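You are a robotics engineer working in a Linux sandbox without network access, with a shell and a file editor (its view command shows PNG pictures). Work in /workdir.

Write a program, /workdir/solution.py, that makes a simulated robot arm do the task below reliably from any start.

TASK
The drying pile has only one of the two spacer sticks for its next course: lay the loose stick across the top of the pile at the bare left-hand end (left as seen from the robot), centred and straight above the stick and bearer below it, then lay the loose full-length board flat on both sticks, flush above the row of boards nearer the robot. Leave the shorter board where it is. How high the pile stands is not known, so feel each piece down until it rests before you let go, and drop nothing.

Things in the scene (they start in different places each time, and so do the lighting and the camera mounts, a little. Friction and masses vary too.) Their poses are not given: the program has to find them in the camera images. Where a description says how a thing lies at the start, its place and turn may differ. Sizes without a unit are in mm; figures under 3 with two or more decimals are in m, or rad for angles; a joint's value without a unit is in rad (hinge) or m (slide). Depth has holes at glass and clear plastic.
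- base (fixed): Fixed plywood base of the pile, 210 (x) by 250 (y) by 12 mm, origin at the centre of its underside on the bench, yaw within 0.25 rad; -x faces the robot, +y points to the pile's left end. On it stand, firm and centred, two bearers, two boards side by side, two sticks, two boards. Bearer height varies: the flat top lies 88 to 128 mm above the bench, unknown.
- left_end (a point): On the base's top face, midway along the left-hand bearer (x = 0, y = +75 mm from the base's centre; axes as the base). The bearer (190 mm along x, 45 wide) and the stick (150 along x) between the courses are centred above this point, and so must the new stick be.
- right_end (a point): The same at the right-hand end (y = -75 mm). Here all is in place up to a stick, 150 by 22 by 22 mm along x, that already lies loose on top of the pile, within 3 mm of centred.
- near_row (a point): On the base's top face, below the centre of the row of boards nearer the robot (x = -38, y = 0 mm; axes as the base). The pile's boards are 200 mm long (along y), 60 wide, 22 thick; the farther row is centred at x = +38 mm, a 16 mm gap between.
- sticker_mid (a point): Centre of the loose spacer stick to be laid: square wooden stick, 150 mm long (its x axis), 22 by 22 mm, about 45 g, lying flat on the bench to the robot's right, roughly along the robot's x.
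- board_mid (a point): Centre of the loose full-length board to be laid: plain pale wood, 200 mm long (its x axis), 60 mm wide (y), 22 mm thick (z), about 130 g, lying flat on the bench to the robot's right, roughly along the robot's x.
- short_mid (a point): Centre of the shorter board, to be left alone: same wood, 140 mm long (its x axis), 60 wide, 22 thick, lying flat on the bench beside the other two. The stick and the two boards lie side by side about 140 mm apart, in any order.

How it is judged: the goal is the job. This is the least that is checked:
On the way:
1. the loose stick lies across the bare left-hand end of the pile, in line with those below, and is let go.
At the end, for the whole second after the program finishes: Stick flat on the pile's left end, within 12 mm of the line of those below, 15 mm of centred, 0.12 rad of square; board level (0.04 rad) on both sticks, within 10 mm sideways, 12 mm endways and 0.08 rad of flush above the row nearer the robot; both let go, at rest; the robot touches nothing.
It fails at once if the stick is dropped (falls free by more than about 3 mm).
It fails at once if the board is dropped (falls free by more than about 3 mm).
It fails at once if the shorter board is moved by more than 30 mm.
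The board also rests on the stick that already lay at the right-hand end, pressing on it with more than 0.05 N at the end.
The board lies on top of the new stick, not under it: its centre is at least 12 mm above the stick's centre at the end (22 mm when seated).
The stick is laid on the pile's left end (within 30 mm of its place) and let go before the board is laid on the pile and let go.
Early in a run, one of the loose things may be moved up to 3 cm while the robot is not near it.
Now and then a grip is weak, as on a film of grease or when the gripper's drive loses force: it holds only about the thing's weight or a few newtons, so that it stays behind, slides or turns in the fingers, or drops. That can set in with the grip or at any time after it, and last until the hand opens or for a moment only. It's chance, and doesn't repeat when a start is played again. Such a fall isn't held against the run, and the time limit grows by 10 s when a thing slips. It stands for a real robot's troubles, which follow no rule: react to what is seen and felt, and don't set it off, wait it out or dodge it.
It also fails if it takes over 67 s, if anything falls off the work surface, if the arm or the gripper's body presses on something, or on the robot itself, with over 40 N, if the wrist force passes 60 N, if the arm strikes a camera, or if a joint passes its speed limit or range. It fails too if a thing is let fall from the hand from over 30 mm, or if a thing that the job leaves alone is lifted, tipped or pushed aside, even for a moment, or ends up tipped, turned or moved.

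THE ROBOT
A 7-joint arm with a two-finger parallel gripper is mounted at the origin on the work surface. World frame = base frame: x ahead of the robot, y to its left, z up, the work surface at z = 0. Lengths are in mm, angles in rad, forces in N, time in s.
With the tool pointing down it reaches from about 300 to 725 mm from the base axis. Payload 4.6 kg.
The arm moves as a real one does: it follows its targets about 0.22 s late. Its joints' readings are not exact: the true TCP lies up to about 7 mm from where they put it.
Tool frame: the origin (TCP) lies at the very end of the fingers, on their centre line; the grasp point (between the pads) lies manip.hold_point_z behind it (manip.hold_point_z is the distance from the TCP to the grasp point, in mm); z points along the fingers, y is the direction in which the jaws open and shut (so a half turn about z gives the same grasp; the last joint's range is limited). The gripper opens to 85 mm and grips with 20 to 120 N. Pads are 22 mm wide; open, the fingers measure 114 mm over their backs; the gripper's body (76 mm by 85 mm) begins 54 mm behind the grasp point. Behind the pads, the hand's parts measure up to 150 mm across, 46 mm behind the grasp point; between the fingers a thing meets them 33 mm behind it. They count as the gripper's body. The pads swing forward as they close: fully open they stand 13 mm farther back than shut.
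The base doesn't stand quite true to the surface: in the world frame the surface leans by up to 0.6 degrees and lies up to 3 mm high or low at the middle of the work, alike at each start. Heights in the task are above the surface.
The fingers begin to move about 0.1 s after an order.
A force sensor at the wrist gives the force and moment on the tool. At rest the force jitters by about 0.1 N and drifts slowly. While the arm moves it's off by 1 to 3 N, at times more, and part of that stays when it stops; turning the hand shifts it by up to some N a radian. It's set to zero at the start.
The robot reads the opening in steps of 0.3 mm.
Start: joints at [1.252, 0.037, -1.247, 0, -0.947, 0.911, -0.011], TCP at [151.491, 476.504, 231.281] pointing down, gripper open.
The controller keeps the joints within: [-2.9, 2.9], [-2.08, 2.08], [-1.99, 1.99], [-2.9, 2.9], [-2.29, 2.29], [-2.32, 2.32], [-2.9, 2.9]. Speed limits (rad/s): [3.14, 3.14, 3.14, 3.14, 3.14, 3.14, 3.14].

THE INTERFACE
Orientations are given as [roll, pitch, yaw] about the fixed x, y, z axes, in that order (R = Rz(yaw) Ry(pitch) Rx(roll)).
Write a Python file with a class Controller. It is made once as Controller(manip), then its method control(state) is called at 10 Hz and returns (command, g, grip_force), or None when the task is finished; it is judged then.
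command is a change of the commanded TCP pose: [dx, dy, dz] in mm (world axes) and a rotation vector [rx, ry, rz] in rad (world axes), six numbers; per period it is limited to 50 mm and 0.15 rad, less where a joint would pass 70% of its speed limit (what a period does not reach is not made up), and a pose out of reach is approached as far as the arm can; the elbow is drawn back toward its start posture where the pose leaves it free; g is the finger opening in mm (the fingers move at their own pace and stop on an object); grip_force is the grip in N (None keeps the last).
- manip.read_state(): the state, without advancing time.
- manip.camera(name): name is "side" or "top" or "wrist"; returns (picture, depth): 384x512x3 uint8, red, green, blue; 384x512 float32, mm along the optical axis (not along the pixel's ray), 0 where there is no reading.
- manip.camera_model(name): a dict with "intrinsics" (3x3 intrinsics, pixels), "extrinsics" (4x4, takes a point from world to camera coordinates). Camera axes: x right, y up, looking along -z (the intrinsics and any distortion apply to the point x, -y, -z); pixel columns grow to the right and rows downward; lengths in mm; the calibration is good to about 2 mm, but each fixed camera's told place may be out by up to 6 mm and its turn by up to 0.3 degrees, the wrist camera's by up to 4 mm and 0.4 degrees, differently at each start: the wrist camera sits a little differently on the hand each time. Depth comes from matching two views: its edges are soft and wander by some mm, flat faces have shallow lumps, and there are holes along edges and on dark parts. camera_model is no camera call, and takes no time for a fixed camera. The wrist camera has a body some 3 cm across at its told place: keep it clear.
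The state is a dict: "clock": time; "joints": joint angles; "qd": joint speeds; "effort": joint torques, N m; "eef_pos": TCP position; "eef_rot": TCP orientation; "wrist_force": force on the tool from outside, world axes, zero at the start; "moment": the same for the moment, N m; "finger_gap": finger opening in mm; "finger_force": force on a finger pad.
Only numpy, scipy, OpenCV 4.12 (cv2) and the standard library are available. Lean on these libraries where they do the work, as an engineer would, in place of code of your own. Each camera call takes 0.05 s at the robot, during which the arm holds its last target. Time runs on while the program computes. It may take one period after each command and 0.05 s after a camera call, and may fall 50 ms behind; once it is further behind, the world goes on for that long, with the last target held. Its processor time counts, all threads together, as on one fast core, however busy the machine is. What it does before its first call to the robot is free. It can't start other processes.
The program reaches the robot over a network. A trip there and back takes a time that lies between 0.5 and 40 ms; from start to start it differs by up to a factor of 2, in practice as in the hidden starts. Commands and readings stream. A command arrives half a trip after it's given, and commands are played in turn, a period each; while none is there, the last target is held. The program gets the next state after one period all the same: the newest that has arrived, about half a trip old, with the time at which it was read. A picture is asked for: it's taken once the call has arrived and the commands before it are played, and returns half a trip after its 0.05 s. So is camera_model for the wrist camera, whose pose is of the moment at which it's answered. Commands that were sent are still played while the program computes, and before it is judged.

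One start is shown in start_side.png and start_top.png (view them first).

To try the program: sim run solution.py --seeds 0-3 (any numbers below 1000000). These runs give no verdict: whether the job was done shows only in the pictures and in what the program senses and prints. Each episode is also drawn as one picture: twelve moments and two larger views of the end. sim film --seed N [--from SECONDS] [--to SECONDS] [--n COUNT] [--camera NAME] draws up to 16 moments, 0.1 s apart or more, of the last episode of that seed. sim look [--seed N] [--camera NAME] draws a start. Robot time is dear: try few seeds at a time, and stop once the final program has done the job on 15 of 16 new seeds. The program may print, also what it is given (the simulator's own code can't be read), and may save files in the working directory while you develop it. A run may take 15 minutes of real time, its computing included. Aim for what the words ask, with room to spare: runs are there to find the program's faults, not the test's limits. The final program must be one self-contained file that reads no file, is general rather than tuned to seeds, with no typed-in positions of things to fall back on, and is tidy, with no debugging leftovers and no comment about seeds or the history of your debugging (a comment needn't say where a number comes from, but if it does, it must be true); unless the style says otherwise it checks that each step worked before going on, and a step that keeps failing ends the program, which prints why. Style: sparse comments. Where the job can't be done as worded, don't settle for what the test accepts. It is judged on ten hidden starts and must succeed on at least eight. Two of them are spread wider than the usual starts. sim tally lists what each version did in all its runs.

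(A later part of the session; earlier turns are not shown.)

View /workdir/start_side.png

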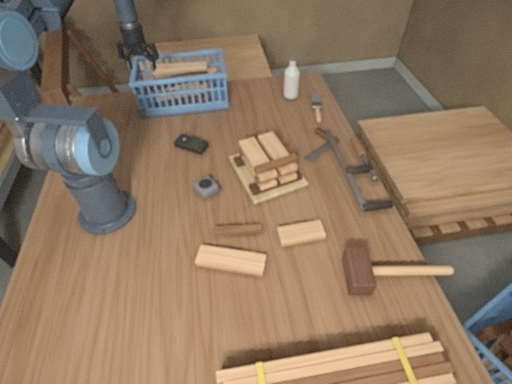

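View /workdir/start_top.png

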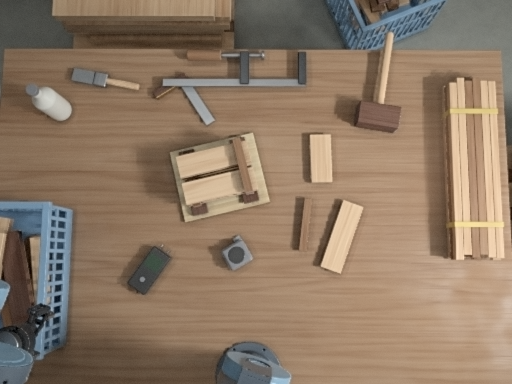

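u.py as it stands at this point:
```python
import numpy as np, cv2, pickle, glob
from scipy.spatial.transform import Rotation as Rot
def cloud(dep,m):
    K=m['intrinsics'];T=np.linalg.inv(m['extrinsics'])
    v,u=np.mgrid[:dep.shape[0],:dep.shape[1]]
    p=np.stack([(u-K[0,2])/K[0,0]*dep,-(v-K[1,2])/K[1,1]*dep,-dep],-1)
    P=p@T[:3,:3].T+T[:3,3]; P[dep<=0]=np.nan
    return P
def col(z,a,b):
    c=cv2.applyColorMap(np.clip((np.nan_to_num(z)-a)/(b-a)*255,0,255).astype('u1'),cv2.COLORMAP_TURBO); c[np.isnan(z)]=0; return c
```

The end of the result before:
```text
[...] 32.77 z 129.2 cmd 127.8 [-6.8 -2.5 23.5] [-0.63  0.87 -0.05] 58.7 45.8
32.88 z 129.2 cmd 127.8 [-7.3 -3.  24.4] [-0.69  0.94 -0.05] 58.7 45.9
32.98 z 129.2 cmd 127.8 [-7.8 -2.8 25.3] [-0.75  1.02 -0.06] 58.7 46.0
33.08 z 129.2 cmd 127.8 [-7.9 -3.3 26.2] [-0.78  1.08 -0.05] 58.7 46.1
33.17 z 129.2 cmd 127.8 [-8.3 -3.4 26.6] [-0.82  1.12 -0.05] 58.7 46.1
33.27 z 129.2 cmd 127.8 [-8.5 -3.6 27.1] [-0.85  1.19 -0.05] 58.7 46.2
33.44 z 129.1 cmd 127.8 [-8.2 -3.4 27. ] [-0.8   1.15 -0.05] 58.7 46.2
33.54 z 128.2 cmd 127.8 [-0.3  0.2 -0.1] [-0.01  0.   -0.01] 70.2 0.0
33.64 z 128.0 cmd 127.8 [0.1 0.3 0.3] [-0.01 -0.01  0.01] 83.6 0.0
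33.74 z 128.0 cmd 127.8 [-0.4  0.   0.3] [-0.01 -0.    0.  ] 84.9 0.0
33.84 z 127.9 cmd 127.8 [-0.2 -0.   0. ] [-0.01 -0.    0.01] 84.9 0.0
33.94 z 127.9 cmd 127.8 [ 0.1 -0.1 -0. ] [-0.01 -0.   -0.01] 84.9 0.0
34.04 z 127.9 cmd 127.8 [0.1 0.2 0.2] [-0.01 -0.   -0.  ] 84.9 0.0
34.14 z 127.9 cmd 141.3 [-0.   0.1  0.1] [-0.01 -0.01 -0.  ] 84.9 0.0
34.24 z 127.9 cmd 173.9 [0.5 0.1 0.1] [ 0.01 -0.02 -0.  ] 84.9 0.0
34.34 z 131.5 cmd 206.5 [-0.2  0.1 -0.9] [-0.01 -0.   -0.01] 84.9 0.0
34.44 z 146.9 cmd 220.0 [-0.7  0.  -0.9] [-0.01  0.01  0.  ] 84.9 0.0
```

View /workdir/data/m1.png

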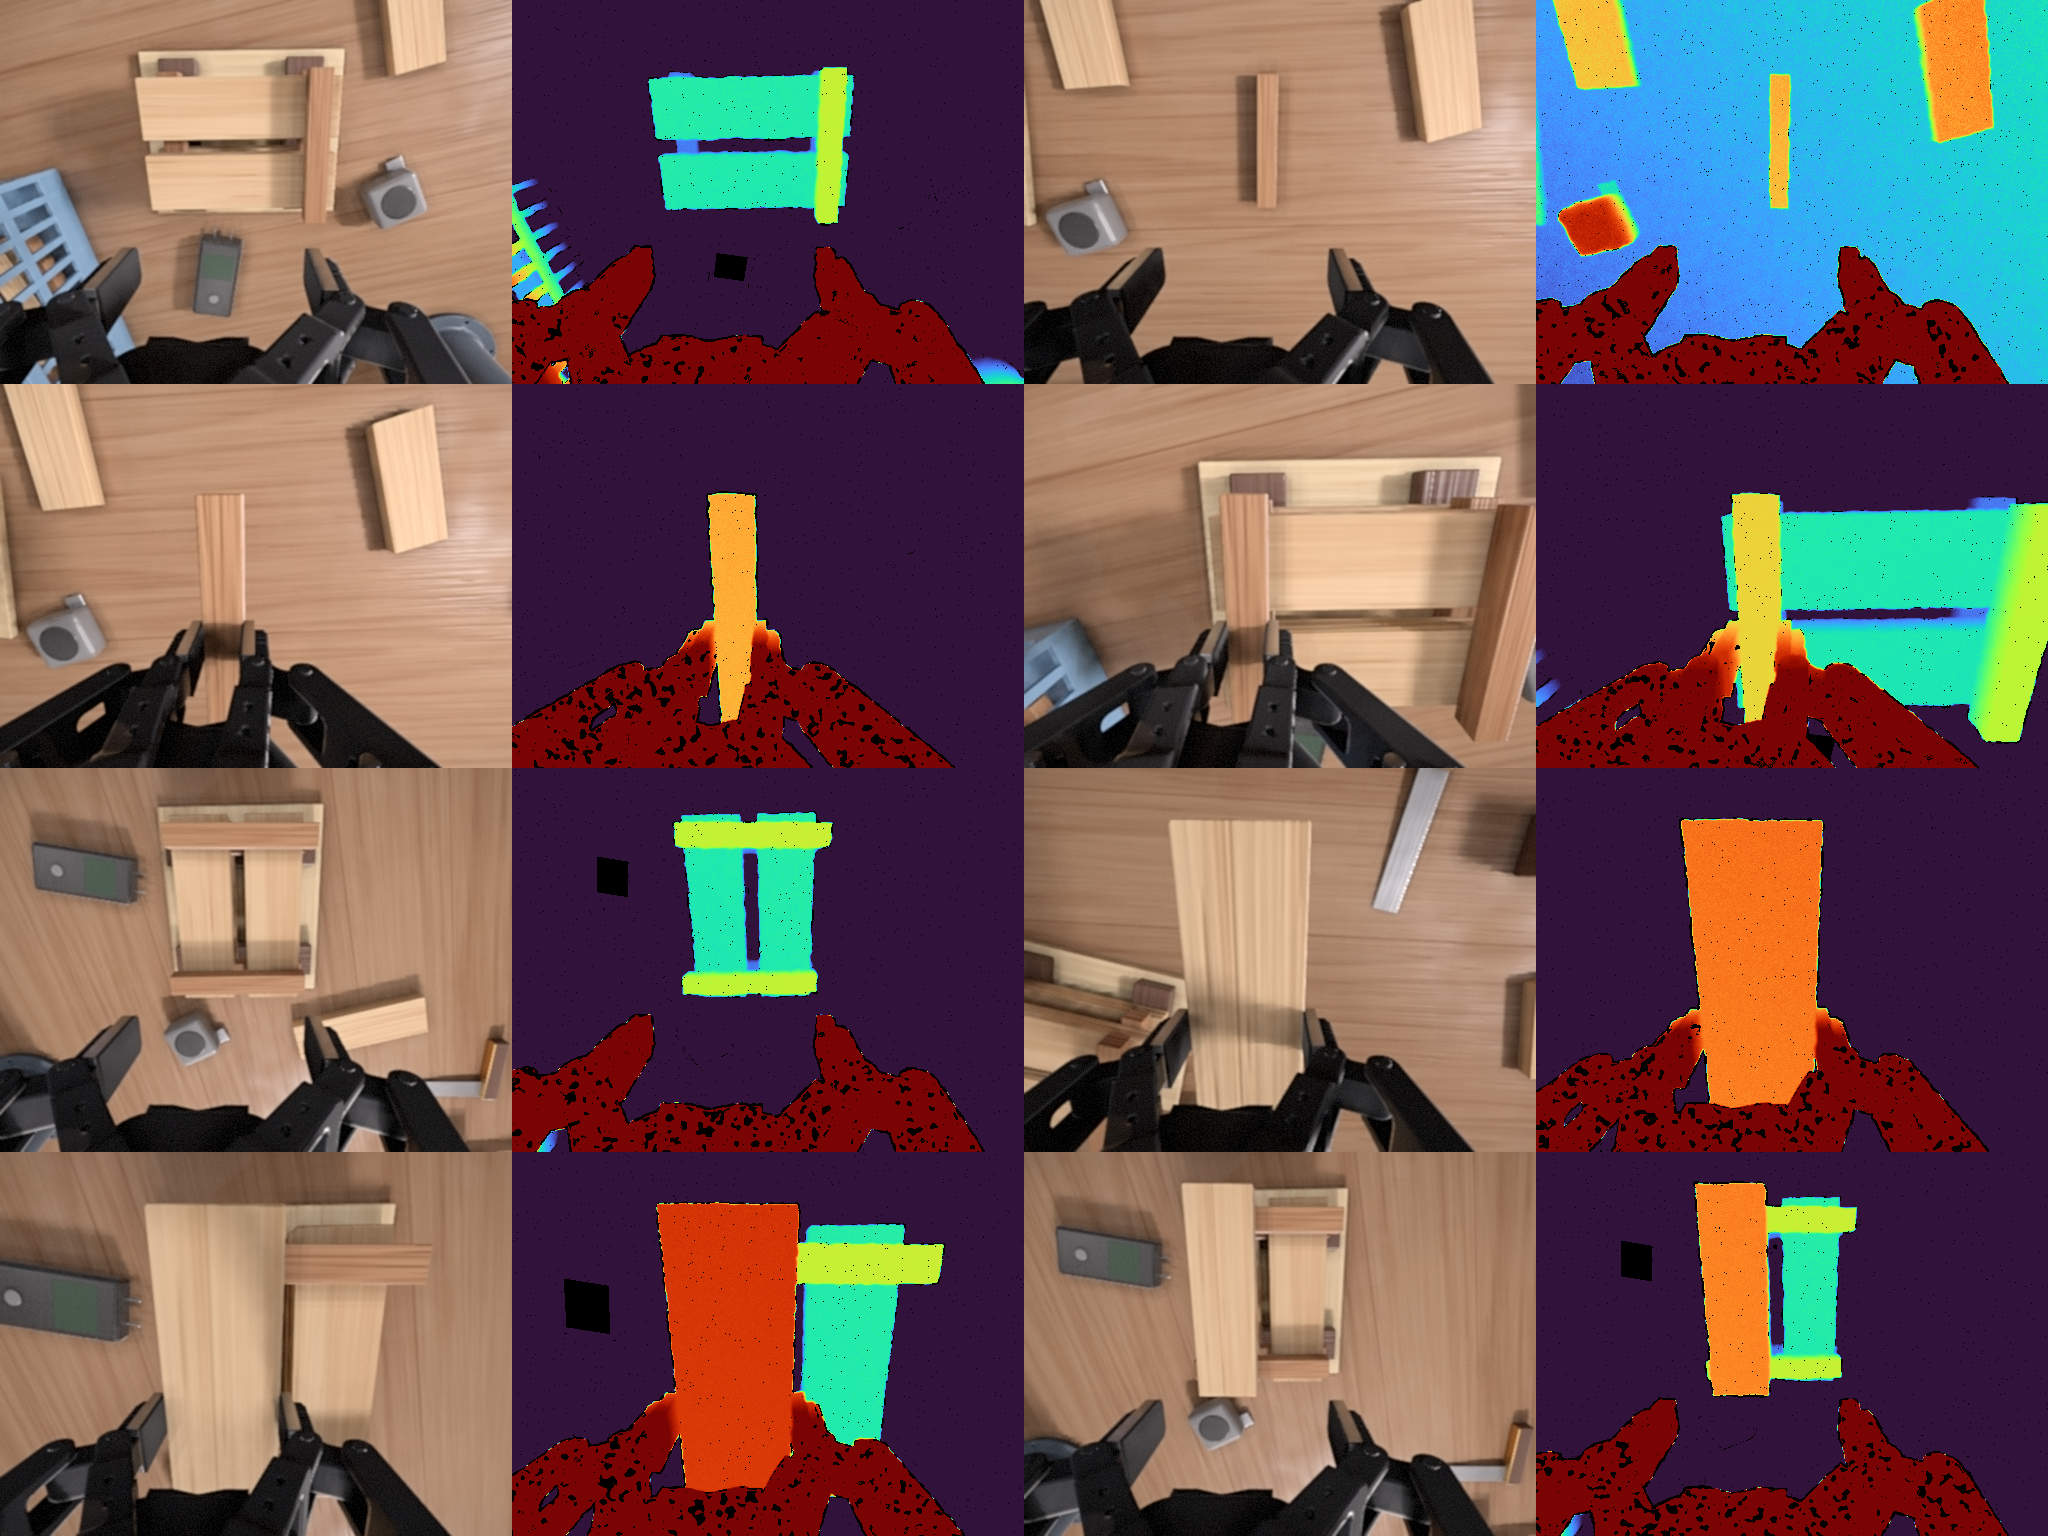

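```bash
cd /workdir; cat > solution.py <<'E'
"""Lay the loose stick and then the full-length board on the drying pile.

The top camera says roughly where things are. The wrist camera measures the pile and the
piece in the hand, so that its own mounting error cancels, and the wrist force finds the rest.
A piece's pose is that of its upper face: x along it, z out of it. Units: mm, rad, N, s.
"""
from collections import namedtuple

import cv2
import numpy as np
from scipy.optimize import least_squares
from scipy.spatial.transform import Rotation

# tolerance: along the piece, across it, turn, tilt
Piece = namedtuple("Piece", "name length width grip_depth tolerance")
STICK = Piece("stick", 150.0, 22.0, 15.5, (15.0, 12.0, 0.12, 0.06))
BOARD = Piece("board", 200.0, 60.0, 19.0, (12.0, 10.0, 0.08, 0.04))
THICK = 22.0
PILE_SIZE = (136.0, 200.0)
END_Y, NEAR_ROW_X = 75.0, -38.0

PERIOD = 0.1
OPEN, GRIP, LIGHT_GRIP = 85.0, 40.0, 20.0
SPEED, TURN_SPEED, FEEL_SPEED = 250.0, 0.85, 5.0
TOUCH_FORCE, BUMP_FORCE = 3.5, 35.0
FEEL_FROM, CARRY_CLEARANCE = 8.0, 30.0
VIEW_HEIGHT, VIEW_BACK, VIEW_REACH = 165.0, 40.0, (340.0, 680.0)
MAX_TRIES = 5
LATE = 45.0

MAP_CELL = 4.0
MAP_LOW, MAP_HIGH = np.array([200.0, -700.0]), np.array([860.0, 540.0])


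class Setback(Exception):
    """A step failed, but may be tried again."""


class GiveUp(Exception):
    """The job can't be finished."""


def pose(x=0.0, y=0.0, z=0.0, yaw=0.0):
    out = np.eye(4)
    out[:3, :3] = Rotation.from_euler("z", yaw).as_matrix()
    out[:3, 3] = x, y, z
    return out


DOWN = np.diag([1.0, -1.0, -1.0, 1.0])
inv = np.linalg.inv


def transform(frame, points):
    return points @ frame[:3, :3].T + frame[:3, 3]


def heading(frame):
    return np.arctan2(frame[1, 0], frame[0, 0])


def tilt(frame):
    return np.arccos(min(abs(frame[2, 2]), 1.0))


def facing(frame, yaw):
    """The frame or its half turn, whichever heads closer to yaw."""
    return frame if np.cos(heading(frame) - yaw) >= 0 else frame @ pose(yaw=np.pi)


def at_height(frame, z):
    out = frame.copy()
    out[2, 3] = z
    return out


def offsets(found, wanted):
    """How far a piece is from a pose: along, across, turn, tilt, height."""
    rel = facing(inv(wanted) @ found, 0.0)
    return np.abs([rel[0, 3], rel[1, 3], heading(rel), tilt(rel), rel[2, 3]])


def grow(mask, radius):
    size = 2 * radius + 1
    return cv2.dilate(mask.astype(np.uint8), np.ones((size, size), np.uint8)) > 0


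def fit_plane(points):
    """A frame in the best plane through the points, with z upward."""
    points = points[:: max(1, len(points) // 1500)].astype(float)
    keep = points
    for _ in range(3):
        centre = keep.mean(axis=0)
        normal = np.linalg.eigh(np.cov(keep.T))[1][:, 0]
        gaps = np.abs((points - centre) @ normal)
        keep = points[gaps <= 3.0 * np.median(gaps) + 0.1]
    frame = pose(*centre)
    normal = normal * np.sign(normal[2])
    frame[:3, :3] = Rotation.align_vectors([normal], [[0, 0, 1]])[0].as_matrix()
    return frame


def bounding_box(xy):
    """Pose, length and width of the smallest rectangle around the points."""
    centre, (length, width), angle = cv2.minAreaRect(xy.astype(np.float32))
    if length < width:
        length, width, angle = width, length, angle + 90.0
    return pose(*centre, yaw=np.radians(angle)), length, width


def fit_rectangle(edge, size, guesses):
    """Pose of a rectangle of known size on edge points, and the share of them it explains."""
    edge = edge[:: max(1, len(edge) // 300)]

    def distances(q):
        c, s = np.cos(q[2]), np.sin(q[2])
        local = (edge - q[:2]) @ np.array([[c, -s], [s, c]])
        return (np.abs(local) - np.divide(size, 2)).max(axis=1)

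    best = min((least_squares(distances, [*g[:2, 3], heading(g)], loss="cauchy", f_scale=2.0,
                              x_scale=[1, 1, 0.01], max_nfev=30) for g in guesses),
               key=lambda fit: fit.cost)
    return pose(*best.x[:2], yaw=best.x[2]), np.mean(np.abs(best.fun) < 3.5)


class View:
    """One depth picture as world points."""

    def __init__(self, manip, name):
        depth = cv2.medianBlur(manip.camera(name)[1], 3)
        model = manip.camera_model(name)
        self.camera = inv(model["extrinsics"])
        k = model["intrinsics"]
        row, col = np.indices(depth.shape, dtype=np.float32)
        rays = np.dstack([(col - k[0, 2]) / k[0, 0], (k[1, 2] - row) / k[1, 1], -np.ones_like(row)])
        self.rays = cv2.transform(rays.astype(np.float32), self.camera[:3, :3])
        self.depth = depth
        self.valid = depth > 0
        self.points = self.rays * depth[..., None] + self.camera[:3, 3].astype(np.float32)


class Survey(View):
    """The top camera's view as a map of heights above the bench."""

    def __init__(self, manip):
        super().__init__(manip, "top")
        xy = self.points[..., :2]
        points = self.points[self.valid & (xy > MAP_LOW).all(axis=2) & (xy < MAP_HIGH).all(axis=2)]
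        self.bench = fit_plane(points[np.abs(points[:, 2]) < 20.0])
        heights = transform(inv(self.bench), points)[:, 2]
        edges = [np.arange(a, b + 1, MAP_CELL) for a, b in zip(MAP_LOW, MAP_HIGH)]
        total, count = (cv2.GaussianBlur(np.histogram2d(*points[:, :2].T, edges, weights=w)[0], (0, 0), 0.6)
                        for w in (heights, None))
        self.heights = (total / np.maximum(count, 0.05)).astype(np.float32)

    @staticmethod
    def place(cells):
        return MAP_LOW + (np.asarray(cells) + 0.5) * MAP_CELL

    def pile(self):
        count, labels = cv2.connectedComponents((self.heights > 75.0).astype(np.uint8))
        found = []
        for label in range(1, count):
            box, length, width = bounding_box(self.place(np.argwhere(labels == label)))
            top = np.median(self.heights[labels == label])
            misfit = abs(length - PILE_SIZE[1]) + abs(width - STICK.length)
            if misfit < 70.0 and top < 150.0:
                found.append((misfit, at_height(facing(box @ pose(yaw=np.pi / 2), 0.0), top)))
        if not found:
            raise GiveUp("the top camera doesn't show the pile")
        return min(found, key=lambda item: item[0])[1]

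    def candidates(self, piece, background=None):
        """Places where the map looks like the piece, best first."""
        if background is None:
            heights = np.clip(self.heights, -5.0, 35.0)
        else:
            heights = np.clip(self.heights - background, -5.0, THICK)
        reach = int((piece.length / 2 + 30.0) / MAP_CELL)
        x, y = np.mgrid[-reach:reach + 1, -reach:reach + 1] * MAP_CELL
        yaws = np.radians(np.arange(-90.0, 90.0, 10.0))
        costs = []
        for yaw in yaws:
            c, s = np.cos(yaw), np.sin(yaw)
            outside = np.maximum(np.abs(c * x + s * y) - piece.length / 2,
                                 np.abs(c * y - s * x) - piece.width / 2)
            window = (outside < 20.0).astype(np.float32)
            shape = (20.0 * np.clip(0.5 - outside / 16.0, 0.0, 1.0)).astype(np.float32)
            misfit = cv2.filter2D(heights ** 2, -1, window) - 2 * cv2.filter2D(heights, -1, shape)
            costs.append(1.0 + misfit / np.sum(shape ** 2))
        cost, turn = np.min(costs, axis=0), np.argmin(costs, axis=0)
        found = []
        while len(found) < 3 and cost.min() < 0.7:
            i, j = np.unravel_index(cost.argmin(), cost.shape)
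            top = self.heights[i, j] if background is not None else THICK
            found.append(pose(*self.place([i, j]), max(top, THICK), yaws[turn[i, j]]))
            cv2.circle(cost, (int(j), int(i)), int(60.0 / MAP_CELL), 1.0, -1)
        return found

    def without(self, places):
        """The map with the bench bare around the given (piece, pose) pairs."""
        cells = self.place(np.moveaxis(np.indices(self.heights.shape), 0, -1))
        heights = self.heights.copy()
        for piece, where in places:
            local = np.abs((cells - where[:2, 3]) @ where[:2, :2])
            heights[(local < [piece.length / 2 + 20.0, piece.width / 2 + 20.0]).all(axis=2)] = 0.0
        return heights


class CloseUp(View):
    """The wrist camera's view, cut into flat patches that face upward."""

    def __init__(self, manip):
        super().__init__(manip, "wrist")
        weight = cv2.GaussianBlur(self.valid.astype(np.float32), (0, 0), 1.5)
        depth = cv2.GaussianBlur(self.depth, (0, 0), 1.5) / np.maximum(weight, 1e-3)
        smooth = self.rays * depth[..., None]
        normals = np.cross(cv2.Sobel(smooth, -1, 1, 0), cv2.Sobel(smooth, -1, 0, 1))
        flat = (np.abs(normals[..., 2]) > 0.78 * np.linalg.norm(normals, axis=2)) & self.valid
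        flat = cv2.morphologyEx(flat.astype(np.uint8), cv2.MORPH_OPEN, np.ones((3, 3), np.uint8))
        _, labels, stats, _ = cv2.connectedComponentsWithStats(flat, connectivity=4)
        self.patches = [labels == i for i in np.flatnonzero(stats[:, cv2.CC_STAT_AREA] > 200) if i]

    def onto(self, plane, mask):
        """Where the masked pixels' rays meet a plane, in the plane's x and y."""
        eye = transform(inv(plane), self.camera[:3, 3])
        rays = self.rays[mask] @ plane[:3, :3]
        return eye[:2] - eye[2] * rays[:, :2] / rays[:, 2:]

    def free_edge(self, plane, patch):
        """The patch's rim where the surface falls away, not where something hides it."""
        height = cv2.transform(self.points, inv(plane)[2:3])
        solid = self.valid & (height > -6.0)
        hidden = grow(solid & (height > 6.0), 5)
        return self.onto(plane, solid & grow(~solid, 1) & grow(patch, 7) & ~hidden)

    def pieces(self, piece, whole=True):
        """Poses of all faces of the piece's size; unless whole, one end may be hidden."""
        found = []
        for patch in self.patches:
            plane = fit_plane(self.points[patch])
            box, length, width = bounding_box(self.onto(plane, patch & grow(~patch, 1)))
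            shortest = piece.length - 25.0 if whole else 45.0
            if not (shortest < length < piece.length + 8.0 and -16.0 < width - piece.width < 8.0):
                continue
            edge = self.free_edge(plane, patch)
            if len(edge) < 60:
                continue
            slack = max(piece.length - length - 6.0, 0.0) / 2
            face, share = fit_rectangle(edge, (piece.length, piece.width),
                                        [box @ pose(slack), box @ pose(-slack)])
            if share > 0.7:
                found.append(plane @ face)
        return found

    def pile(self, guess, level_known):
        """Pose of the centre of the pile's flat top."""
        near = []
        for patch in self.patches:
            x, y, z = transform(inv(guess), self.points[patch].mean(axis=0))
            if abs(x) < 80.0 and abs(y) < 115.0 and abs(z) < (10.0 if level_known else 35.0):
                near.append((patch, z))
        if not near:
            raise Setback("the pile's top is not in view")
        level = max(near, key=lambda item: item[0].sum())[1]
        top = np.any([patch for patch, z in near if abs(z - level) < 6.0], axis=0)
        plane = fit_plane(self.points[top])
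        ends = np.abs(transform(inv(guess), self.points)[..., :2]) < [100.0, 130.0]
        level_with_top = np.abs(cv2.transform(self.points, inv(plane)[2:3])) < 2.5
        core = ~grow(~(level_with_top & ends.all(axis=2) & self.valid), 2)
        edge = self.free_edge(plane, top | core)
        if len(edge) < 100:
            raise Setback("the pile's edges are not in view")
        start = inv(plane) @ guess
        face, share = fit_rectangle(edge, PILE_SIZE, [start @ pose(y=dy) for dy in (-10.0, 10.0)])
        if share < 0.35:
            raise Setback("the pile's outline doesn't fit")
        return facing(plane @ face, 0.0)


def seat(piece, pile):
    if piece is STICK:
        return pile @ pose(0.0, END_Y, THICK)
    return pile @ pose(NEAR_ROW_X, 0.0, 2 * THICK, np.pi / 2)


def nearest(poses, place, within):
    gaps = [np.linalg.norm(p[:3, 3] - place[:3, 3]) for p in poses]
    return poses[int(np.argmin(gaps))] if gaps and min(gaps) < within else None


def workable(face):
    """The face headed so that the wrist can take it up and turn it well within its range."""
    return facing(face, np.arctan2(face[1, 3], face[0, 3]) / 2 + 0.3)


def plan_grasp(piece, face, view):
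    """Tool pose and opening nearest the piece's middle that leave the hand clear."""
    scene = view.points[view.depth > 215.0][::2]
    for shift in (0.0, -15.0, 15.0, -30.0, 30.0, -45.0, 45.0):
        tool = face @ pose(shift, 0.0, -piece.grip_depth) @ DOWN
        x, y, z = transform(inv(tool), scene).T
        camera = np.hypot(x - 75.0, y - 18.0) < 30.0
        body = (np.abs(x) < 45.0) & (np.abs(y) < 80.0)
        if np.sum((body & (z < -55.0)) | (camera & (z < -118.0))) > 10:
            continue
        for spare in (36.0, 24.0, 14.0):
            opening = min(piece.width + spare, OPEN)
            lane = (np.abs(x) < 15.0) & (np.abs(y) > piece.width / 2 + 6.0) & (z < -3.0)
            if np.sum(lane & (np.abs(y) < opening / 2 + np.where(z < -35.0, 30.0, 16.0))) <= 10:
                return shift, opening
    raise Setback(f"there is no room to grip the {piece.name}")


class Controller:
    def __init__(self, manip):
        self.manip = manip
        self.opening, self.force = OPEN, GRIP
        self.holding = None
        self.pile = {}
        self.last_seen = {}
        self.bench_place = {}
        self.steps = self.job()

    def control(self, state):
        self.state = state
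        try:
            return next(self.steps), self.opening, self.force
        except StopIteration:
            print(f"Stick and board are laid ({state['clock']:.1f} s).")
        except GiveUp as reason:
            print(f"Stopped: {reason}.")
        return None

    # Motion

    def tool(self):
        out = pose(*self.state["eef_pos"])
        out[:3, :3] = Rotation.from_euler("xyz", self.state["eef_rot"]).as_matrix()
        return out

    def step(self, target):
        turn = Rotation.from_matrix(target[:3, :3] @ self.target[:3, :3].T).as_rotvec()
        command = np.r_[target[:3, 3] - self.target[:3, 3], turn]
        self.target = target
        yield command
        piece = self.holding
        if piece and self.state["finger_gap"] < piece.width - 8.0:
            self.holding = None
            self.last_seen[piece] = self.tool() @ DOWN @ pose(z=-60.0)
            raise Setback(f"the {piece.name} slipped from the fingers")

    def wait(self, periods):
        for _ in range(periods):
            yield from self.step(self.target)

    def glide(self, goal, speed=SPEED):
        """A smooth straight move. The heading never passes through the back of its range."""
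        ends = []
        for frame in (self.target, goal):
            lean = frame @ DOWN @ pose(yaw=-heading(frame))
            ends.append(np.r_[frame[:3, 3], Rotation.from_matrix(lean[:3, :3]).as_rotvec(), heading(frame)])
        change = ends[1] - ends[0]
        seconds = max(np.linalg.norm(change[:3]) / speed, np.linalg.norm(change[3:]) / TURN_SPEED,
                      np.sqrt(np.linalg.norm(change[:3]) / 300.0))
        count = int(seconds / PERIOD) + 1
        for i in range(1, count + 1):
            q = ends[0] + change * (1 - np.cos(np.pi * i / count)) / 2
            target = pose(*q[:3], q[6]) @ DOWN
            target[:3, :3] = Rotation.from_rotvec(q[3:6]).as_matrix() @ target[:3, :3]
            yield from self.step(target)
            if change[2] < 0 or np.linalg.norm(change[:2]) > 20.0:
                yield from self.check_bump()

    def check_bump(self):
        if np.linalg.norm(self.state["wrist_force"]) > BUMP_FORCE:
            yield from self.step(pose(z=3.0) @ self.tool())
            raise Setback("the hand met something")

    def move(self, goal, speed=SPEED, exact=True):
        """Move and settle. Whatever the arm's controller left out is made up once."""
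        for _ in range(2):
            yield from self.glide(goal, speed)
            for period in range(12):
                yield from self.wait(1)
                yield from self.check_bump()
                if period >= 2 and np.abs(self.state["qd"]).max() < 0.02:
                    break
            miss = inv(goal) @ self.tool()
            turn = Rotation.from_matrix(miss[:3, :3]).magnitude()
            if np.linalg.norm(miss[:3, 3]) < 2.5 and turn < 0.01:
                return
            self.target = self.tool()
        if exact:
            raise Setback("the arm can't reach the pose")

    def rise(self, z):
        if self.target[2, 3] < z:
            yield from self.glide(at_height(self.target, z))

    def carry_height(self):
        return self.pile[STICK][2, 3] + THICK + CARRY_CLEARANCE

    def look_at(self, place):
        goal = pose(*place[:3, 3], heading(place)) @ pose(-VIEW_BACK, 0.0, VIEW_HEIGHT) @ DOWN
        radius = np.linalg.norm(goal[:2, 3])
        goal[:2, 3] *= np.clip(radius, *VIEW_REACH) / radius
        goal[2, 3] = max(goal[2, 3], self.carry_height())
        self.opening = OPEN
        yield from self.move(goal, exact=False)
        return CloseUp(self.manip)

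    # Looking

    def measure_pile(self, piece):
        """Measure the pile with the hand turned as it will be to lay the piece."""
        guess = self.pile.get(piece, self.pile[STICK])
        place = guess @ pose(yaw=0.0 if piece is STICK else np.pi / 2)
        for shift in (0.0, 20.0, -20.0):
            view = yield from self.look_at(place @ pose(0.0, shift, 0.0))
            try:
                self.pile[piece] = view.pile(guess, level_known=piece is BOARD)
                return view
            except Setback as reason:
                print(f"Looking again: {reason}.")
        raise GiveUp("the pile can't be measured")

    def loose(self, piece, view):
        """Whole pieces in view, other than those that belong to the pile."""
        found = []
        for face in view.pieces(piece):
            x, y, z = (inv(self.pile[STICK]) @ face)[:3, 3]
            built_in = abs(x) < 60.0 and abs(y) < 100.0 and z < 10.0
            right_stick = piece is STICK and np.linalg.norm([x, y + END_Y, z - THICK]) < 20.0
            if not built_in and not right_stick:
                found.append(face)
        return found

    def look_for(self, piece, place):
        for _ in range(2):
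            place = workable(place)
            view = yield from self.look_at(place)
            face = nearest(self.loose(piece, view), place, 400.0)
            if face is None:
                return None
            well_seen = (offsets(face, place)[[0, 1, 2, 4]] < [50.0, 50.0, 0.5, 50.0]).all()
            place = face
            if well_seen:
                break
        return workable(face), view

    def find(self, piece):
        found = yield from self.look_for(piece, self.last_seen[piece])
        if found:
            return found
        yield from self.rise(self.home[2, 3])
        yield from self.move(self.home, exact=False)
        for place in Survey(self.manip).candidates(piece, self.background):
            found = yield from self.look_for(piece, place)
            if found:
                return found
        for place in Survey(self.manip).candidates(piece):
            found = yield from self.look_for(piece, place)
            if found:
                return found
        raise GiveUp(f"the {piece.name} can't be found lying on its face")

    def in_hand(self, piece):
        """The held piece's pose in the world and in the tool's frame."""
        view = CloseUp(self.manip)
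        tool = view.camera @ inv(self.hand_eye)
        for face in view.pieces(piece, whole=False):
            face = facing(face, heading(tool))
            held = inv(tool) @ face
            if (np.abs(held[:3, 3]) < [80.0, 12.0, 45.0]).all():
                return face, held
        raise Setback(f"the {piece.name} doesn't sit well in the fingers")

    # Handling

    def pick(self, piece):
        face, view = yield from self.find(piece)
        self.last_seen[piece] = face
        shift, self.opening = plan_grasp(piece, face, view)
        grasp = pose(shift, 0.0, -piece.grip_depth) @ DOWN
        above = face @ pose(z=60.0) @ grasp
        if np.linalg.norm(above[:2, 3] - self.target[:2, 3]) > 80.0:
            yield from self.glide(at_height(above, self.target[2, 3]))
        yield from self.move(above)
        closer = nearest(CloseUp(self.manip).pieces(piece, whole=False), face, 15.0)
        if closer is None:
            raise Setback(f"the {piece.name} is not where it was seen")
        face = facing(closer, heading(face))
        self.bench_place.setdefault(piece, face)
        yield from self.move(face @ grasp, speed=80.0)
        self.opening, self.force = 0.0, GRIP
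        for _ in range(12):
            yield from self.wait(1)
            if self.state["finger_force"] > 0.7 * GRIP:
                break
        yield from self.wait(1)
        if abs(self.state["finger_gap"] - piece.width) > 5.0 or self.state["finger_force"] < 0.4 * GRIP:
            yield from self.let_go(piece)
            raise Setback(f"the grip on the {piece.name} is not firm")
        self.holding = piece

    def let_go(self, piece):
        self.holding = None
        self.opening = min(piece.width + 20.0, OPEN)
        for _ in range(10):
            yield from self.wait(1)
            if self.state["finger_gap"] > self.opening - 4.0:
                break
        yield from self.glide(self.target @ pose(z=-25.0))

    def feel_down(self, travel, speed=FEEL_SPEED, limit=TOUCH_FORCE):
        """Lower until the wrist feels support; true if it did."""
        forces = [self.state["wrist_force"][2]]
        for _ in range(int(travel / (speed * PERIOD)) + 3):
            yield from self.step(pose(z=-speed * PERIOD) @ self.target)
            forces.append(self.state["wrist_force"][2])
            if forces[-1] - np.median(forces[:3]) > limit:
                yield from self.step(at_height(self.target, self.state["eef_pos"][2] - 0.4))
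                yield from self.wait(3)
                return True
        yield from self.wait(3)
        return False

    def lay(self, piece, place):
        """Carry the held piece over its place, feel it down and let go once it rests."""
        yield from self.move(at_height(self.target, self.carry_height() + 6.0), exact=False)
        held = self.in_hand(piece)[1]
        over = at_height(place, self.carry_height() + THICK)
        yield from self.move(self.tool_for(piece, over, held))
        for _ in range(3):
            held = self.in_hand(piece)[1]
            yield from self.move(self.tool_for(piece, place @ pose(z=FEEL_FROM), held), speed=100.0)
            before = self.in_hand(piece)[1]
            if (offsets(before, held) > [3.0, 3.0, 0.04, 0.03, 2.5]).any():
                continue
            felt = yield from self.feel_down(FEEL_FROM + 4.0)
            face, after = self.in_hand(piece)
            pushed_up = before[2, 3] - after[2, 3] > 1.5
            lean, height = offsets(face, place)[3:]
            if (felt or pushed_up) and lean < 0.035 and height < 5.0:
                self.last_seen[piece] = face
                yield from self.let_go(piece)
                return
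            yield from self.move(pose(z=15.0) @ self.target)
        raise Setback(f"the {piece.name} doesn't come to rest on its place")

    @staticmethod
    def tool_for(piece, place, held):
        pad_overlap = -transform(held, [-(inv(held)[0, 3]) * -1.0, 0.0, 0.0])[2]
        if tilt(held) > 0.5 or pad_overlap < 6.0:
            raise Setback(f"the {piece.name} has shifted too far in the fingers")
        return place @ inv(held)

    def put_back(self, piece):
        """Lower a badly held piece where it first lay, gripped lightly so that the bench levels it."""
        place = self.bench_place[piece]
        low = place @ pose(z=-piece.grip_depth + 2.0) @ DOWN
        hanging = place[2, 3] + piece.length / 2
        yield from self.rise(self.carry_height() + 40.0)
        yield from self.glide(at_height(low, self.target[2, 3]))
        yield from self.move(at_height(low, hanging))
        self.force = LIGHT_GRIP
        yield from self.feel_down(hanging - low[2, 3] - 20.0, speed=35.0, limit=15.0)
        yield from self.feel_down(self.target[2, 3] - low[2, 3] + 3.0, speed=8.0, limit=12.0)
        self.last_seen[piece] = place
        yield from self.let_go(piece)

    def transfer(self, piece, place):
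        try:
            yield from self.pick(piece)
            yield from self.lay(piece, place)
        except Setback as reason:
            print(f"{self.state['clock']:.1f} s: {reason}.")
            if self.holding:
                try:
                    yield from self.put_back(piece)
                except Setback as reason:
                    if self.holding:
                        raise GiveUp(f"the {piece.name} can't be put down: {reason}")
        yield from self.rise(max(self.carry_height(), self.target[2, 3]))

    # The job

    def in_place(self, piece, face):
        if face is None:
            return False
        margin = 0.6 if self.state["clock"] < LATE else 0.9
        limits = np.r_[margin * np.array(piece.tolerance), 5.0]
        return (offsets(face, seat(piece, self.pile[BOARD])) < limits).all()

    def next_move(self):
        """Inspect the pile; the piece to move next and where to, or None when all is in place."""
        view = yield from self.measure_pile(BOARD)
        pile = self.pile[BOARD]
        sticks = view.pieces(STICK, whole=False)
        stick = nearest(sticks, seat(STICK, pile), 40.0)
        board = nearest(self.loose(BOARD, view), pile @ pose(z=2 * THICK), 90.0)
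        if board is not None:
            self.last_seen[BOARD] = board
        if not self.in_place(STICK, stick):
            if board is not None:
                return BOARD, self.bench_place[BOARD]
            return STICK, seat(STICK, self.pile[STICK])
        if not self.in_place(BOARD, board):
            return BOARD, seat(BOARD, pile)
        return None

    def job(self):
        self.target = self.home = self.tool()
        self.hand_eye = inv(self.home) @ inv(self.manip.camera_model("wrist")["extrinsics"])
        survey = Survey(self.manip)
        self.pile[STICK] = survey.pile()
        for piece in (STICK, BOARD):
            places = survey.candidates(piece)
            if not places:
                raise GiveUp(f"the top camera doesn't show the {piece.name}")
            self.last_seen[piece] = places[0]
        self.background = survey.without(self.last_seen.items())
        tries = {STICK: 0, BOARD: 0}
        try:
            yield from self.measure_pile(STICK)
            todo = STICK, seat(STICK, self.pile[STICK])
            while todo:
                piece, place = todo
                tries[piece] += 1
                if tries[piece] > MAX_TRIES:
                    raise GiveUp(f"the {piece.name} is not in place after {MAX_TRIES} tries")
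                yield from self.transfer(piece, place)
                if np.linalg.norm(self.last_seen[piece][:2, 3] - place[:2, 3]) < 220.0:
                    todo = yield from self.next_move()
        except Setback as reason:
            raise GiveUp(reason)
E
cat > off.py <<'E'
from u import *
import solution as S, time
np.set_printoptions(precision=3,suppress=True,linewidth=160)
class M:
    def __init__(s,p): s.p=p
    def camera(s,n): return s.p[0],s.p[1]
    def camera_model(s,n): return s.p[2]
def f(T): return np.r_[T[:3,3].round(1),S.heading(T),T[:2,2]]
if __name__=='__main__':
  for fn in sorted(glob.glob('data/probe*')):
    log,pics=pickle.load(open(fn,'rb'))
    t=time.process_time();sv=S.Survey(M(pics['top']));p=sv.pile();print('pile',f(p))
    for pc in (S.STICK,S.BOARD): print(pc.name,[f(c) for c in sv.candidates(pc)])
    print(time.process_time()-t)
    for k in pics:
        if k in('top','side'):continue
        t=time.process_time();v=S.CloseUp(M(pics[k]));t1=time.process_time()-t
        st=pics[k][3];T=S.pose(*st['eef_pos']);T[:3,:3]=Rot.from_euler('xyz',st['eef_rot']).as_matrix()
        print(k,len(v.patches),'%.3f'%t1)
        if k=='pile0' or k.endswith('done'):
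            t=time.process_time();p=v.pile(p,k!='pile0');print('   pile',f(p),'%.3f'%(time.process_time()-t))
        ref=p if k=='pile0' or k.endswith('done') else T@S.DOWN
        for pc in (S.STICK,S.BOARD):
            t=time.process_time()
            for c in v.pieces(pc,False): print('   ',pc.name,f(S.facing(S.inv(ref)@c,.7)),'%.3f'%(time.process_time()-t))
E
python3 off.py
```

```text
pile [635.6   289.4   117.7     0.245   0.      0.   ]
stick [array([586.   , -30.   ,  22.   ,   0.175,   0.   ,   0.   ]), array([834.   , 202.   ,  22.   ,  -1.571,   0.   ,  -0.   ]), array([758.   ,  74.   ,  22.   ,   1.396,   0.   ,   0.   ])]
board [array([ 406.   , -270.   ,   22.   ,   -0.349,    0.   ,   -0.   ]), array([ 494.   , -182.   ,   22.   ,   -0.175,    0.   ,   -0.   ]), array([ 346.   , -258.   ,   22.   ,   -0.175,    0.   ,   -0.   ])]
2.471860984
pile0 13 0.289
   pile [636.3   270.8   124.2     0.233  -0.007  -0.004] 0.108
    stick [ 144.8   -271.6    -93.2      1.348   -0.011    0.013] 0.149
    stick [  77.4   -230.7   -101.       1.202   -0.052    0.019] 0.149
    stick [  93.4    -25.    -107.4      1.581   -0.001   -0.004] 0.149
    stick [ -1.    -71.5    21.8     0.015  -0.001   0.002] 0.150
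    board [37.9   -0.4   -0.     1.568  0.001 -0.   ] 0.107
    board [-36.6    -0.1     0.      1.568  -0.002   0.   ] 0.108
stick 8 0.247
    stick [ 118.8    129.3   -174.1      0.373   -0.007    0.007] 0.070
    board [  15.9    -10.7   -174.1     -0.019   -0.006    0.007] 0.086
    board [ -28.6   -108.    -173.8     -0.2     -0.006    0.005] 0.087
stick_pre 8 0.096
    stick [ 71.9   139.8   -44.4     0.372  -0.006  -0.   ] 0.077
    board [-28.5    -0.3   -44.5    -0.008  -0.008   0.005] 0.088
    board [-70.1   -98.8   -44.2    -0.176  -0.008   0.005] 0.088
stick_grip 8 0.046
    board [-30.7     1.2    12.4     0.005  -0.006   0.004] 0.073
stick_held 9 0.047
    stick [  67.8    139.8   -173.3      0.389   -0.006    0.001] 0.123
    board [-30.5     0.9    12.4     0.009  -0.007   0.005] 0.105
    board [ -72.4    -98.7   -172.9     -0.19    -0.006    0.007] 0.106
stick_over 16 0.059
    stick [ 181.1   -198.2   -168.8      1.356   -0.022   -0.002] 0.164
    stick [  77.    -318.6   -177.8      1.188   -0.059    0.019] 0.164
    stick [  -1.6   -159.9    -55.1      0.022   -0.009   -0.001] 0.165
    board [-30.5     1.     12.2     0.009  -0.007   0.005] 0.154
    board [  37.3   -141.9    -76.7      1.578   -0.008   -0.004] 0.155
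    board [ -37.2   -134.3    -77.2      1.578   -0.008   -0.005] 0.156
stick_low 14 0.094
    stick [  -1.2   -156.6      8.1      0.067   -0.007   -0.007] 0.104
    board [-30.6     0.8    12.      0.009  -0.007   0.004] 0.190
    board [  36.4   -133.8    -13.5      1.578   -0.008   -0.004] 0.191
    board [ -37.6   -148.5    -14.       1.569   -0.006   -0.004] 0.191
stick_rest 14 0.057
    stick [  -0.9   -156.9     11.8      0.054   -0.007    0.001] 0.125
    board [-30.7     0.8    12.3     0.008  -0.007   0.003] 0.181
    board [ 36.    -51.6    -9.4     1.574  -0.007  -0.004] 0.182
    board [ -37.6   -122.7    -10.2      1.573   -0.005   -0.004] 0.182
stick_done 14 0.056
   pile [647.8   211.8   123.9     0.215  -0.007  -0.001] 0.121
    stick [  91.4     89.2   -107.1      1.598    0.018   -0.   ] 0.162
    stick [179.2   -65.6   -93.4     1.354   0.012  -0.004] 0.162
    stick [  0.8   -14.     21.9     0.033  -0.001   0.003] 0.163
    stick [ 244.3   -148.9    -83.5      1.37    -0.226    0.042] 0.163
    board [ 32.5   148.8    21.9     0.012  -0.      0.002] 0.159
    board [-37.4    60.4    -0.      1.586  -0.001  -0.   ] 0.159
    board [38.1   12.1    0.     1.582 -0.001  0.   ] 0.160
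board 6 0.072
    stick [ 152.2    250.6   -174.3      0.592   -0.008    0.019] 0.038
    board [  62.8    -12.1   -172.7      0.017   -0.008    0.007] 0.041
board_pre 5 0.033
    board [  1.4    -0.4   -44.      0.004  -0.008   0.007] 0.038
board_grip 6 0.038
    board [-1.8    1.2   12.8    0.009 -0.006  0.006] 0.050
board_held 8 0.040
    stick [  95.7    260.1   -173.9      0.56    -0.004    0.   ] 0.085
    stick [-182.     317.4   -161.3     -0.404   -0.089   -0.273] 0.085
    board [-1.9    1.2   12.8    0.008 -0.007  0.007] 0.063
board_over 11 0.046
    stick [-141.4   -212.8   -168.5     -0.219   -0.       0.005] 0.093
    stick [-224.8   -275.6   -157.9     -0.223    0.038    0.174] 0.093
    board [-1.8    1.    12.6    0.011 -0.007  0.006] 0.116
    board [ 74.5    -4.6   -54.6     1.566   0.001   0.007] 0.117
    board [-64.9   -70.    -76.     -0.018   0.001   0.007] 0.117
board_low 11 0.036
    board [-1.8    1.4   12.5    0.007 -0.006  0.006] 0.118
    board [ 73.7    -4.    -13.1     1.57    0.      0.006] 0.118
    board [-65.3   -69.7   -34.5    -0.01    0.001   0.007] 0.118
board_rest 10 0.040
    stick [-225.2   -274.2   -113.      -0.214    0.037    0.183] 0.074
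    board [73.7   -4.3   -9.3    1.57   0.001  0.007] 0.115
    board [-1.7    1.5   12.7    0.006  0.001  0.007] 0.116
    board [-64.4   -70.    -30.7    -0.007   0.      0.006] 0.116
board_done 16 0.047
   pile [645.8   216.    124.4     0.237  -0.005  -0.001] 0.091
    stick [  94.6     24.1   -107.1      1.559   -0.007    0.003] 0.143
    stick [179.1   -74.4   -93.      1.336  -0.001  -0.001] 0.144
    stick [ -0.7   -18.9    21.8     0.013  -0.004   0.001] 0.144
    stick [ 241.5   -159.1    -82.7      1.331   -0.235    0.058] 0.145
    board [-32.3    69.3    43.8     1.559  -0.002   0.001] 0.132
    board [-26.    143.6    21.7    -0.006  -0.002  -0.001] 0.132
    board [40.2    6.6   -0.     1.577  0.     0.   ] 0.132
pile [451.2   256.2    95.     -0.197   0.      0.   ]
stick [array([ 422., -162.,   22.,    0.,    0.,    0.]), array([ 794.   , -114.   ,   22.   ,   -1.571,    0.   ,   -0.   ]), array([ 362.   , -154.   ,   22.   ,   -0.175,    0.   ,   -0.   ])]
board [array([578.,   2.,  22.,   0.,   0.,   0.]), array([858.   , 166.   ,  22.   ,  -1.571,   0.   ,  -0.   ]), array([858.   , 102.   ,  22.   ,  -1.571,   0.   ,  -0.   ])]
2.338438687
pile0 17 0.057
   pile [447.9   246.7    98.7    -0.194  -0.009  -0.002] 0.076
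    stick [ 93.2    15.4   -84.6     1.56    0.004   0.002] 0.143
    stick [ -4.1   -72.4    22.     -0.007  -0.     -0.003] 0.143
    stick [-144.      84.4    -68.9      1.382    0.06    -0.018] 0.144
    board [ 176.7   -186.5    -74.4      0.249   -0.002    0.003] 0.167
    board [37.7    0.3   -0.     1.565 -0.001 -0.   ] 0.167
    board [-37.2     0.      0.      1.564  -0.002  -0.   ] 0.167
    board [ -54.3   -259.4    -59.3      2.021    0.016    0.023] 0.168
    board [-167.5     42.     -68.3     -0.183   -0.009   -0.002] 0.168
stick 9 0.065
    stick [  34.3     -5.6   -176.4     -0.023   -0.01     0.01 ] 0.062
    board [ 196.9    185.7   -176.7      0.075   -0.01     0.01 ] 0.091
    board [ 143.6   -183.4   -173.6      0.279   -0.008    0.01 ] 0.091
    board [ -41.9    149.5   -165.2      1.848    0.01    -0.001] 0.092
stick_pre 7 0.046
    stick [  83.    -162.2    -41.7      0.305   -0.01     0.013] 0.078
    stick [  1.2     0.7   -44.3     0.003  -0.009   0.01 ] 0.079
stick_grip 5 0.040
    stick [-1.2   -1.9   13.8    0.005 -0.007  0.011] 0.054
stick_held 7 0.055
    stick [-0.8   -2.     8.2    0.004 -0.009  0.003] 0.053
    board [ 158.9    194.3   -176.3      0.093   -0.009    0.012] 0.063
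    board [  52.9   -194.7   -173.1      0.306   -0.008    0.009] 0.063
stick_over 17 0.039
    stick [-0.7   -2.     7.9    0.005 -0.009  0.004] 0.150
    stick [  -4.5   -151.7    -80.3      0.019   -0.007   -0.005] 0.150
    stick [-292.7   -401.3   -192.9      2.087    0.046    0.034] 0.150
    board [  34.9    -74.8   -101.7      1.587   -0.009   -0.004] 0.124
    board [ -40.4    -40.4   -102.1      1.588   -0.009   -0.003] 0.125
stick_low 14 0.038
    stick [-1.    -2.     7.5    0.005 -0.009  0.004] 0.096
    stick [  -4.9   -151.4     -0.9      0.039   -0.008   -0.001] 0.096
    board [ 33.9   -43.8   -22.2     1.585  -0.007  -0.004] 0.132
    board [-39.9   -55.7   -22.7     1.582  -0.007  -0.004] 0.133
stick_rest 12 0.039
    stick [-0.8   -2.     8.     0.005 -0.006  0.003] 0.074
    board [  34.7   -108.2    -14.1      1.586   -0.006   -0.003] 0.111
    board [ -39.1   -131.3    -14.6      1.578   -0.006   -0.003] 0.111
stick_done 14 0.043
   pile [451.6   246.5    98.5    -0.199  -0.011  -0.003] 0.077
    stick [ 5.5   78.5   22.    -0.022 -0.002 -0.005] 0.157
    stick [-160.7     -8.1    -68.6      1.4      0.057   -0.001] 0.157
    stick [ 92.9    -2.2   -84.5     1.553   0.007  -0.004] 0.158
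    stick [ -3.5   -73.1    21.9     0.001  -0.001   0.003] 0.158
    board [-168.2     39.8    -69.      -0.185    0.001    0.001] 0.141
    board [-37.3   -36.6    -0.      1.567   0.002  -0.   ] 0.141
    board [37.8   42.4   -0.     1.572  0.     0.   ] 0.141
    board [ -52.4   -260.5    -59.8      2.028    0.015    0.019] 0.142
board 15 0.083
    stick [ -63.7   -329.5   -175.       0.201   -0.013    0.026] 0.135
    stick [ -34.2    184.6   -147.4      1.315   -0.003    0.007] 0.135
    stick [-98.7   175.8   -82.     -0.268  -0.004   0.021] 0.136
    board [  45.4     20.8   -176.3     -0.003   -0.009    0.009] 0.083
board_pre 8 0.039
    board [  0.1     1.1   -44.2    -0.005  -0.011   0.005] 0.069
    board [-78.3    89.4   -55.8     1.316  -0.015   0.006] 0.070
board_grip 6 0.044
    board [-2.6   -1.9   13.2    0.001 -0.009  0.006] 0.049
board_held 10 0.043
    stick [ -63.3    220.4   -146.6      1.313   -0.002    0.005] 0.089
    board [-2.7   -1.9   13.3    0.001 -0.009  0.006] 0.108
    board [ -75.     260.5   -103.       1.34    -0.012    0.005] 0.108
board_over 12 0.042
    stick [ 110.3    -65.6   -185.       1.598   -0.006    0.009] 0.112
    stick [  84.6    -27.4   -101.1      1.58     0.019    0.014] 0.112
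    stick [ 74.1   -40.4   -79.1     1.569  -0.006   0.011] 0.113
    board [-2.6   -1.8   13.1    0.004 -0.01   0.006] 0.118
    board [ -32.8    -74.5   -101.4      0.022   -0.007    0.011] 0.118
board_low 11 0.040
    stick [ 110.     -65.2   -127.4      1.587   -0.011    0.011] 0.118
    stick [ 83.3   -27.2   -43.5     1.592  -0.011   0.012] 0.119
    stick [ 73.2   -40.    -21.3     1.565  -0.005   0.01 ] 0.119
    board [-2.6   -2.    12.8    0.003 -0.01   0.005] 0.129
    board [ -7.9   -74.1   -43.4     0.004  -0.006   0.009] 0.129
board_rest 11 0.042
    stick [ 109.8    -65.2   -114.2      1.587    0.008    0.01 ] 0.092
    stick [ 83.2   -27.2   -30.      1.592   0.032   0.013] 0.092
    stick [ 73.2   -39.9    -8.1     1.563  -0.008   0.009] 0.093
    board [-2.7   -1.6   13.2   -0.001 -0.006  0.009] 0.099
    board [-44.8   -74.    -30.5     0.004  -0.006   0.01 ] 0.100
board_done 14 0.035
   pile [450.    246.7    98.6    -0.204  -0.01   -0.003] 0.064
    stick [ 4.6   79.    22.    -0.027 -0.001 -0.013] 0.116
    stick [-159.8     -8.2    -69.2      1.389    0.057   -0.015] 0.117
    stick [ 94.9    -7.1   -84.5     1.569  -0.012  -0.002] 0.117
    stick [ -1.9   -73.3    22.      0.014  -0.      0.009] 0.117
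    board [-32.9     4.8    44.1     1.55   -0.001   0.   ] 0.107
    board [-167.      38.1    -68.9     -0.196   -0.002   -0.002] 0.107
    board [39.6   43.     0.     1.568  0.    -0.   ] 0.107
    board [ -49.7   -260.6    -59.4      2.028    0.007    0.021] 0.107
```

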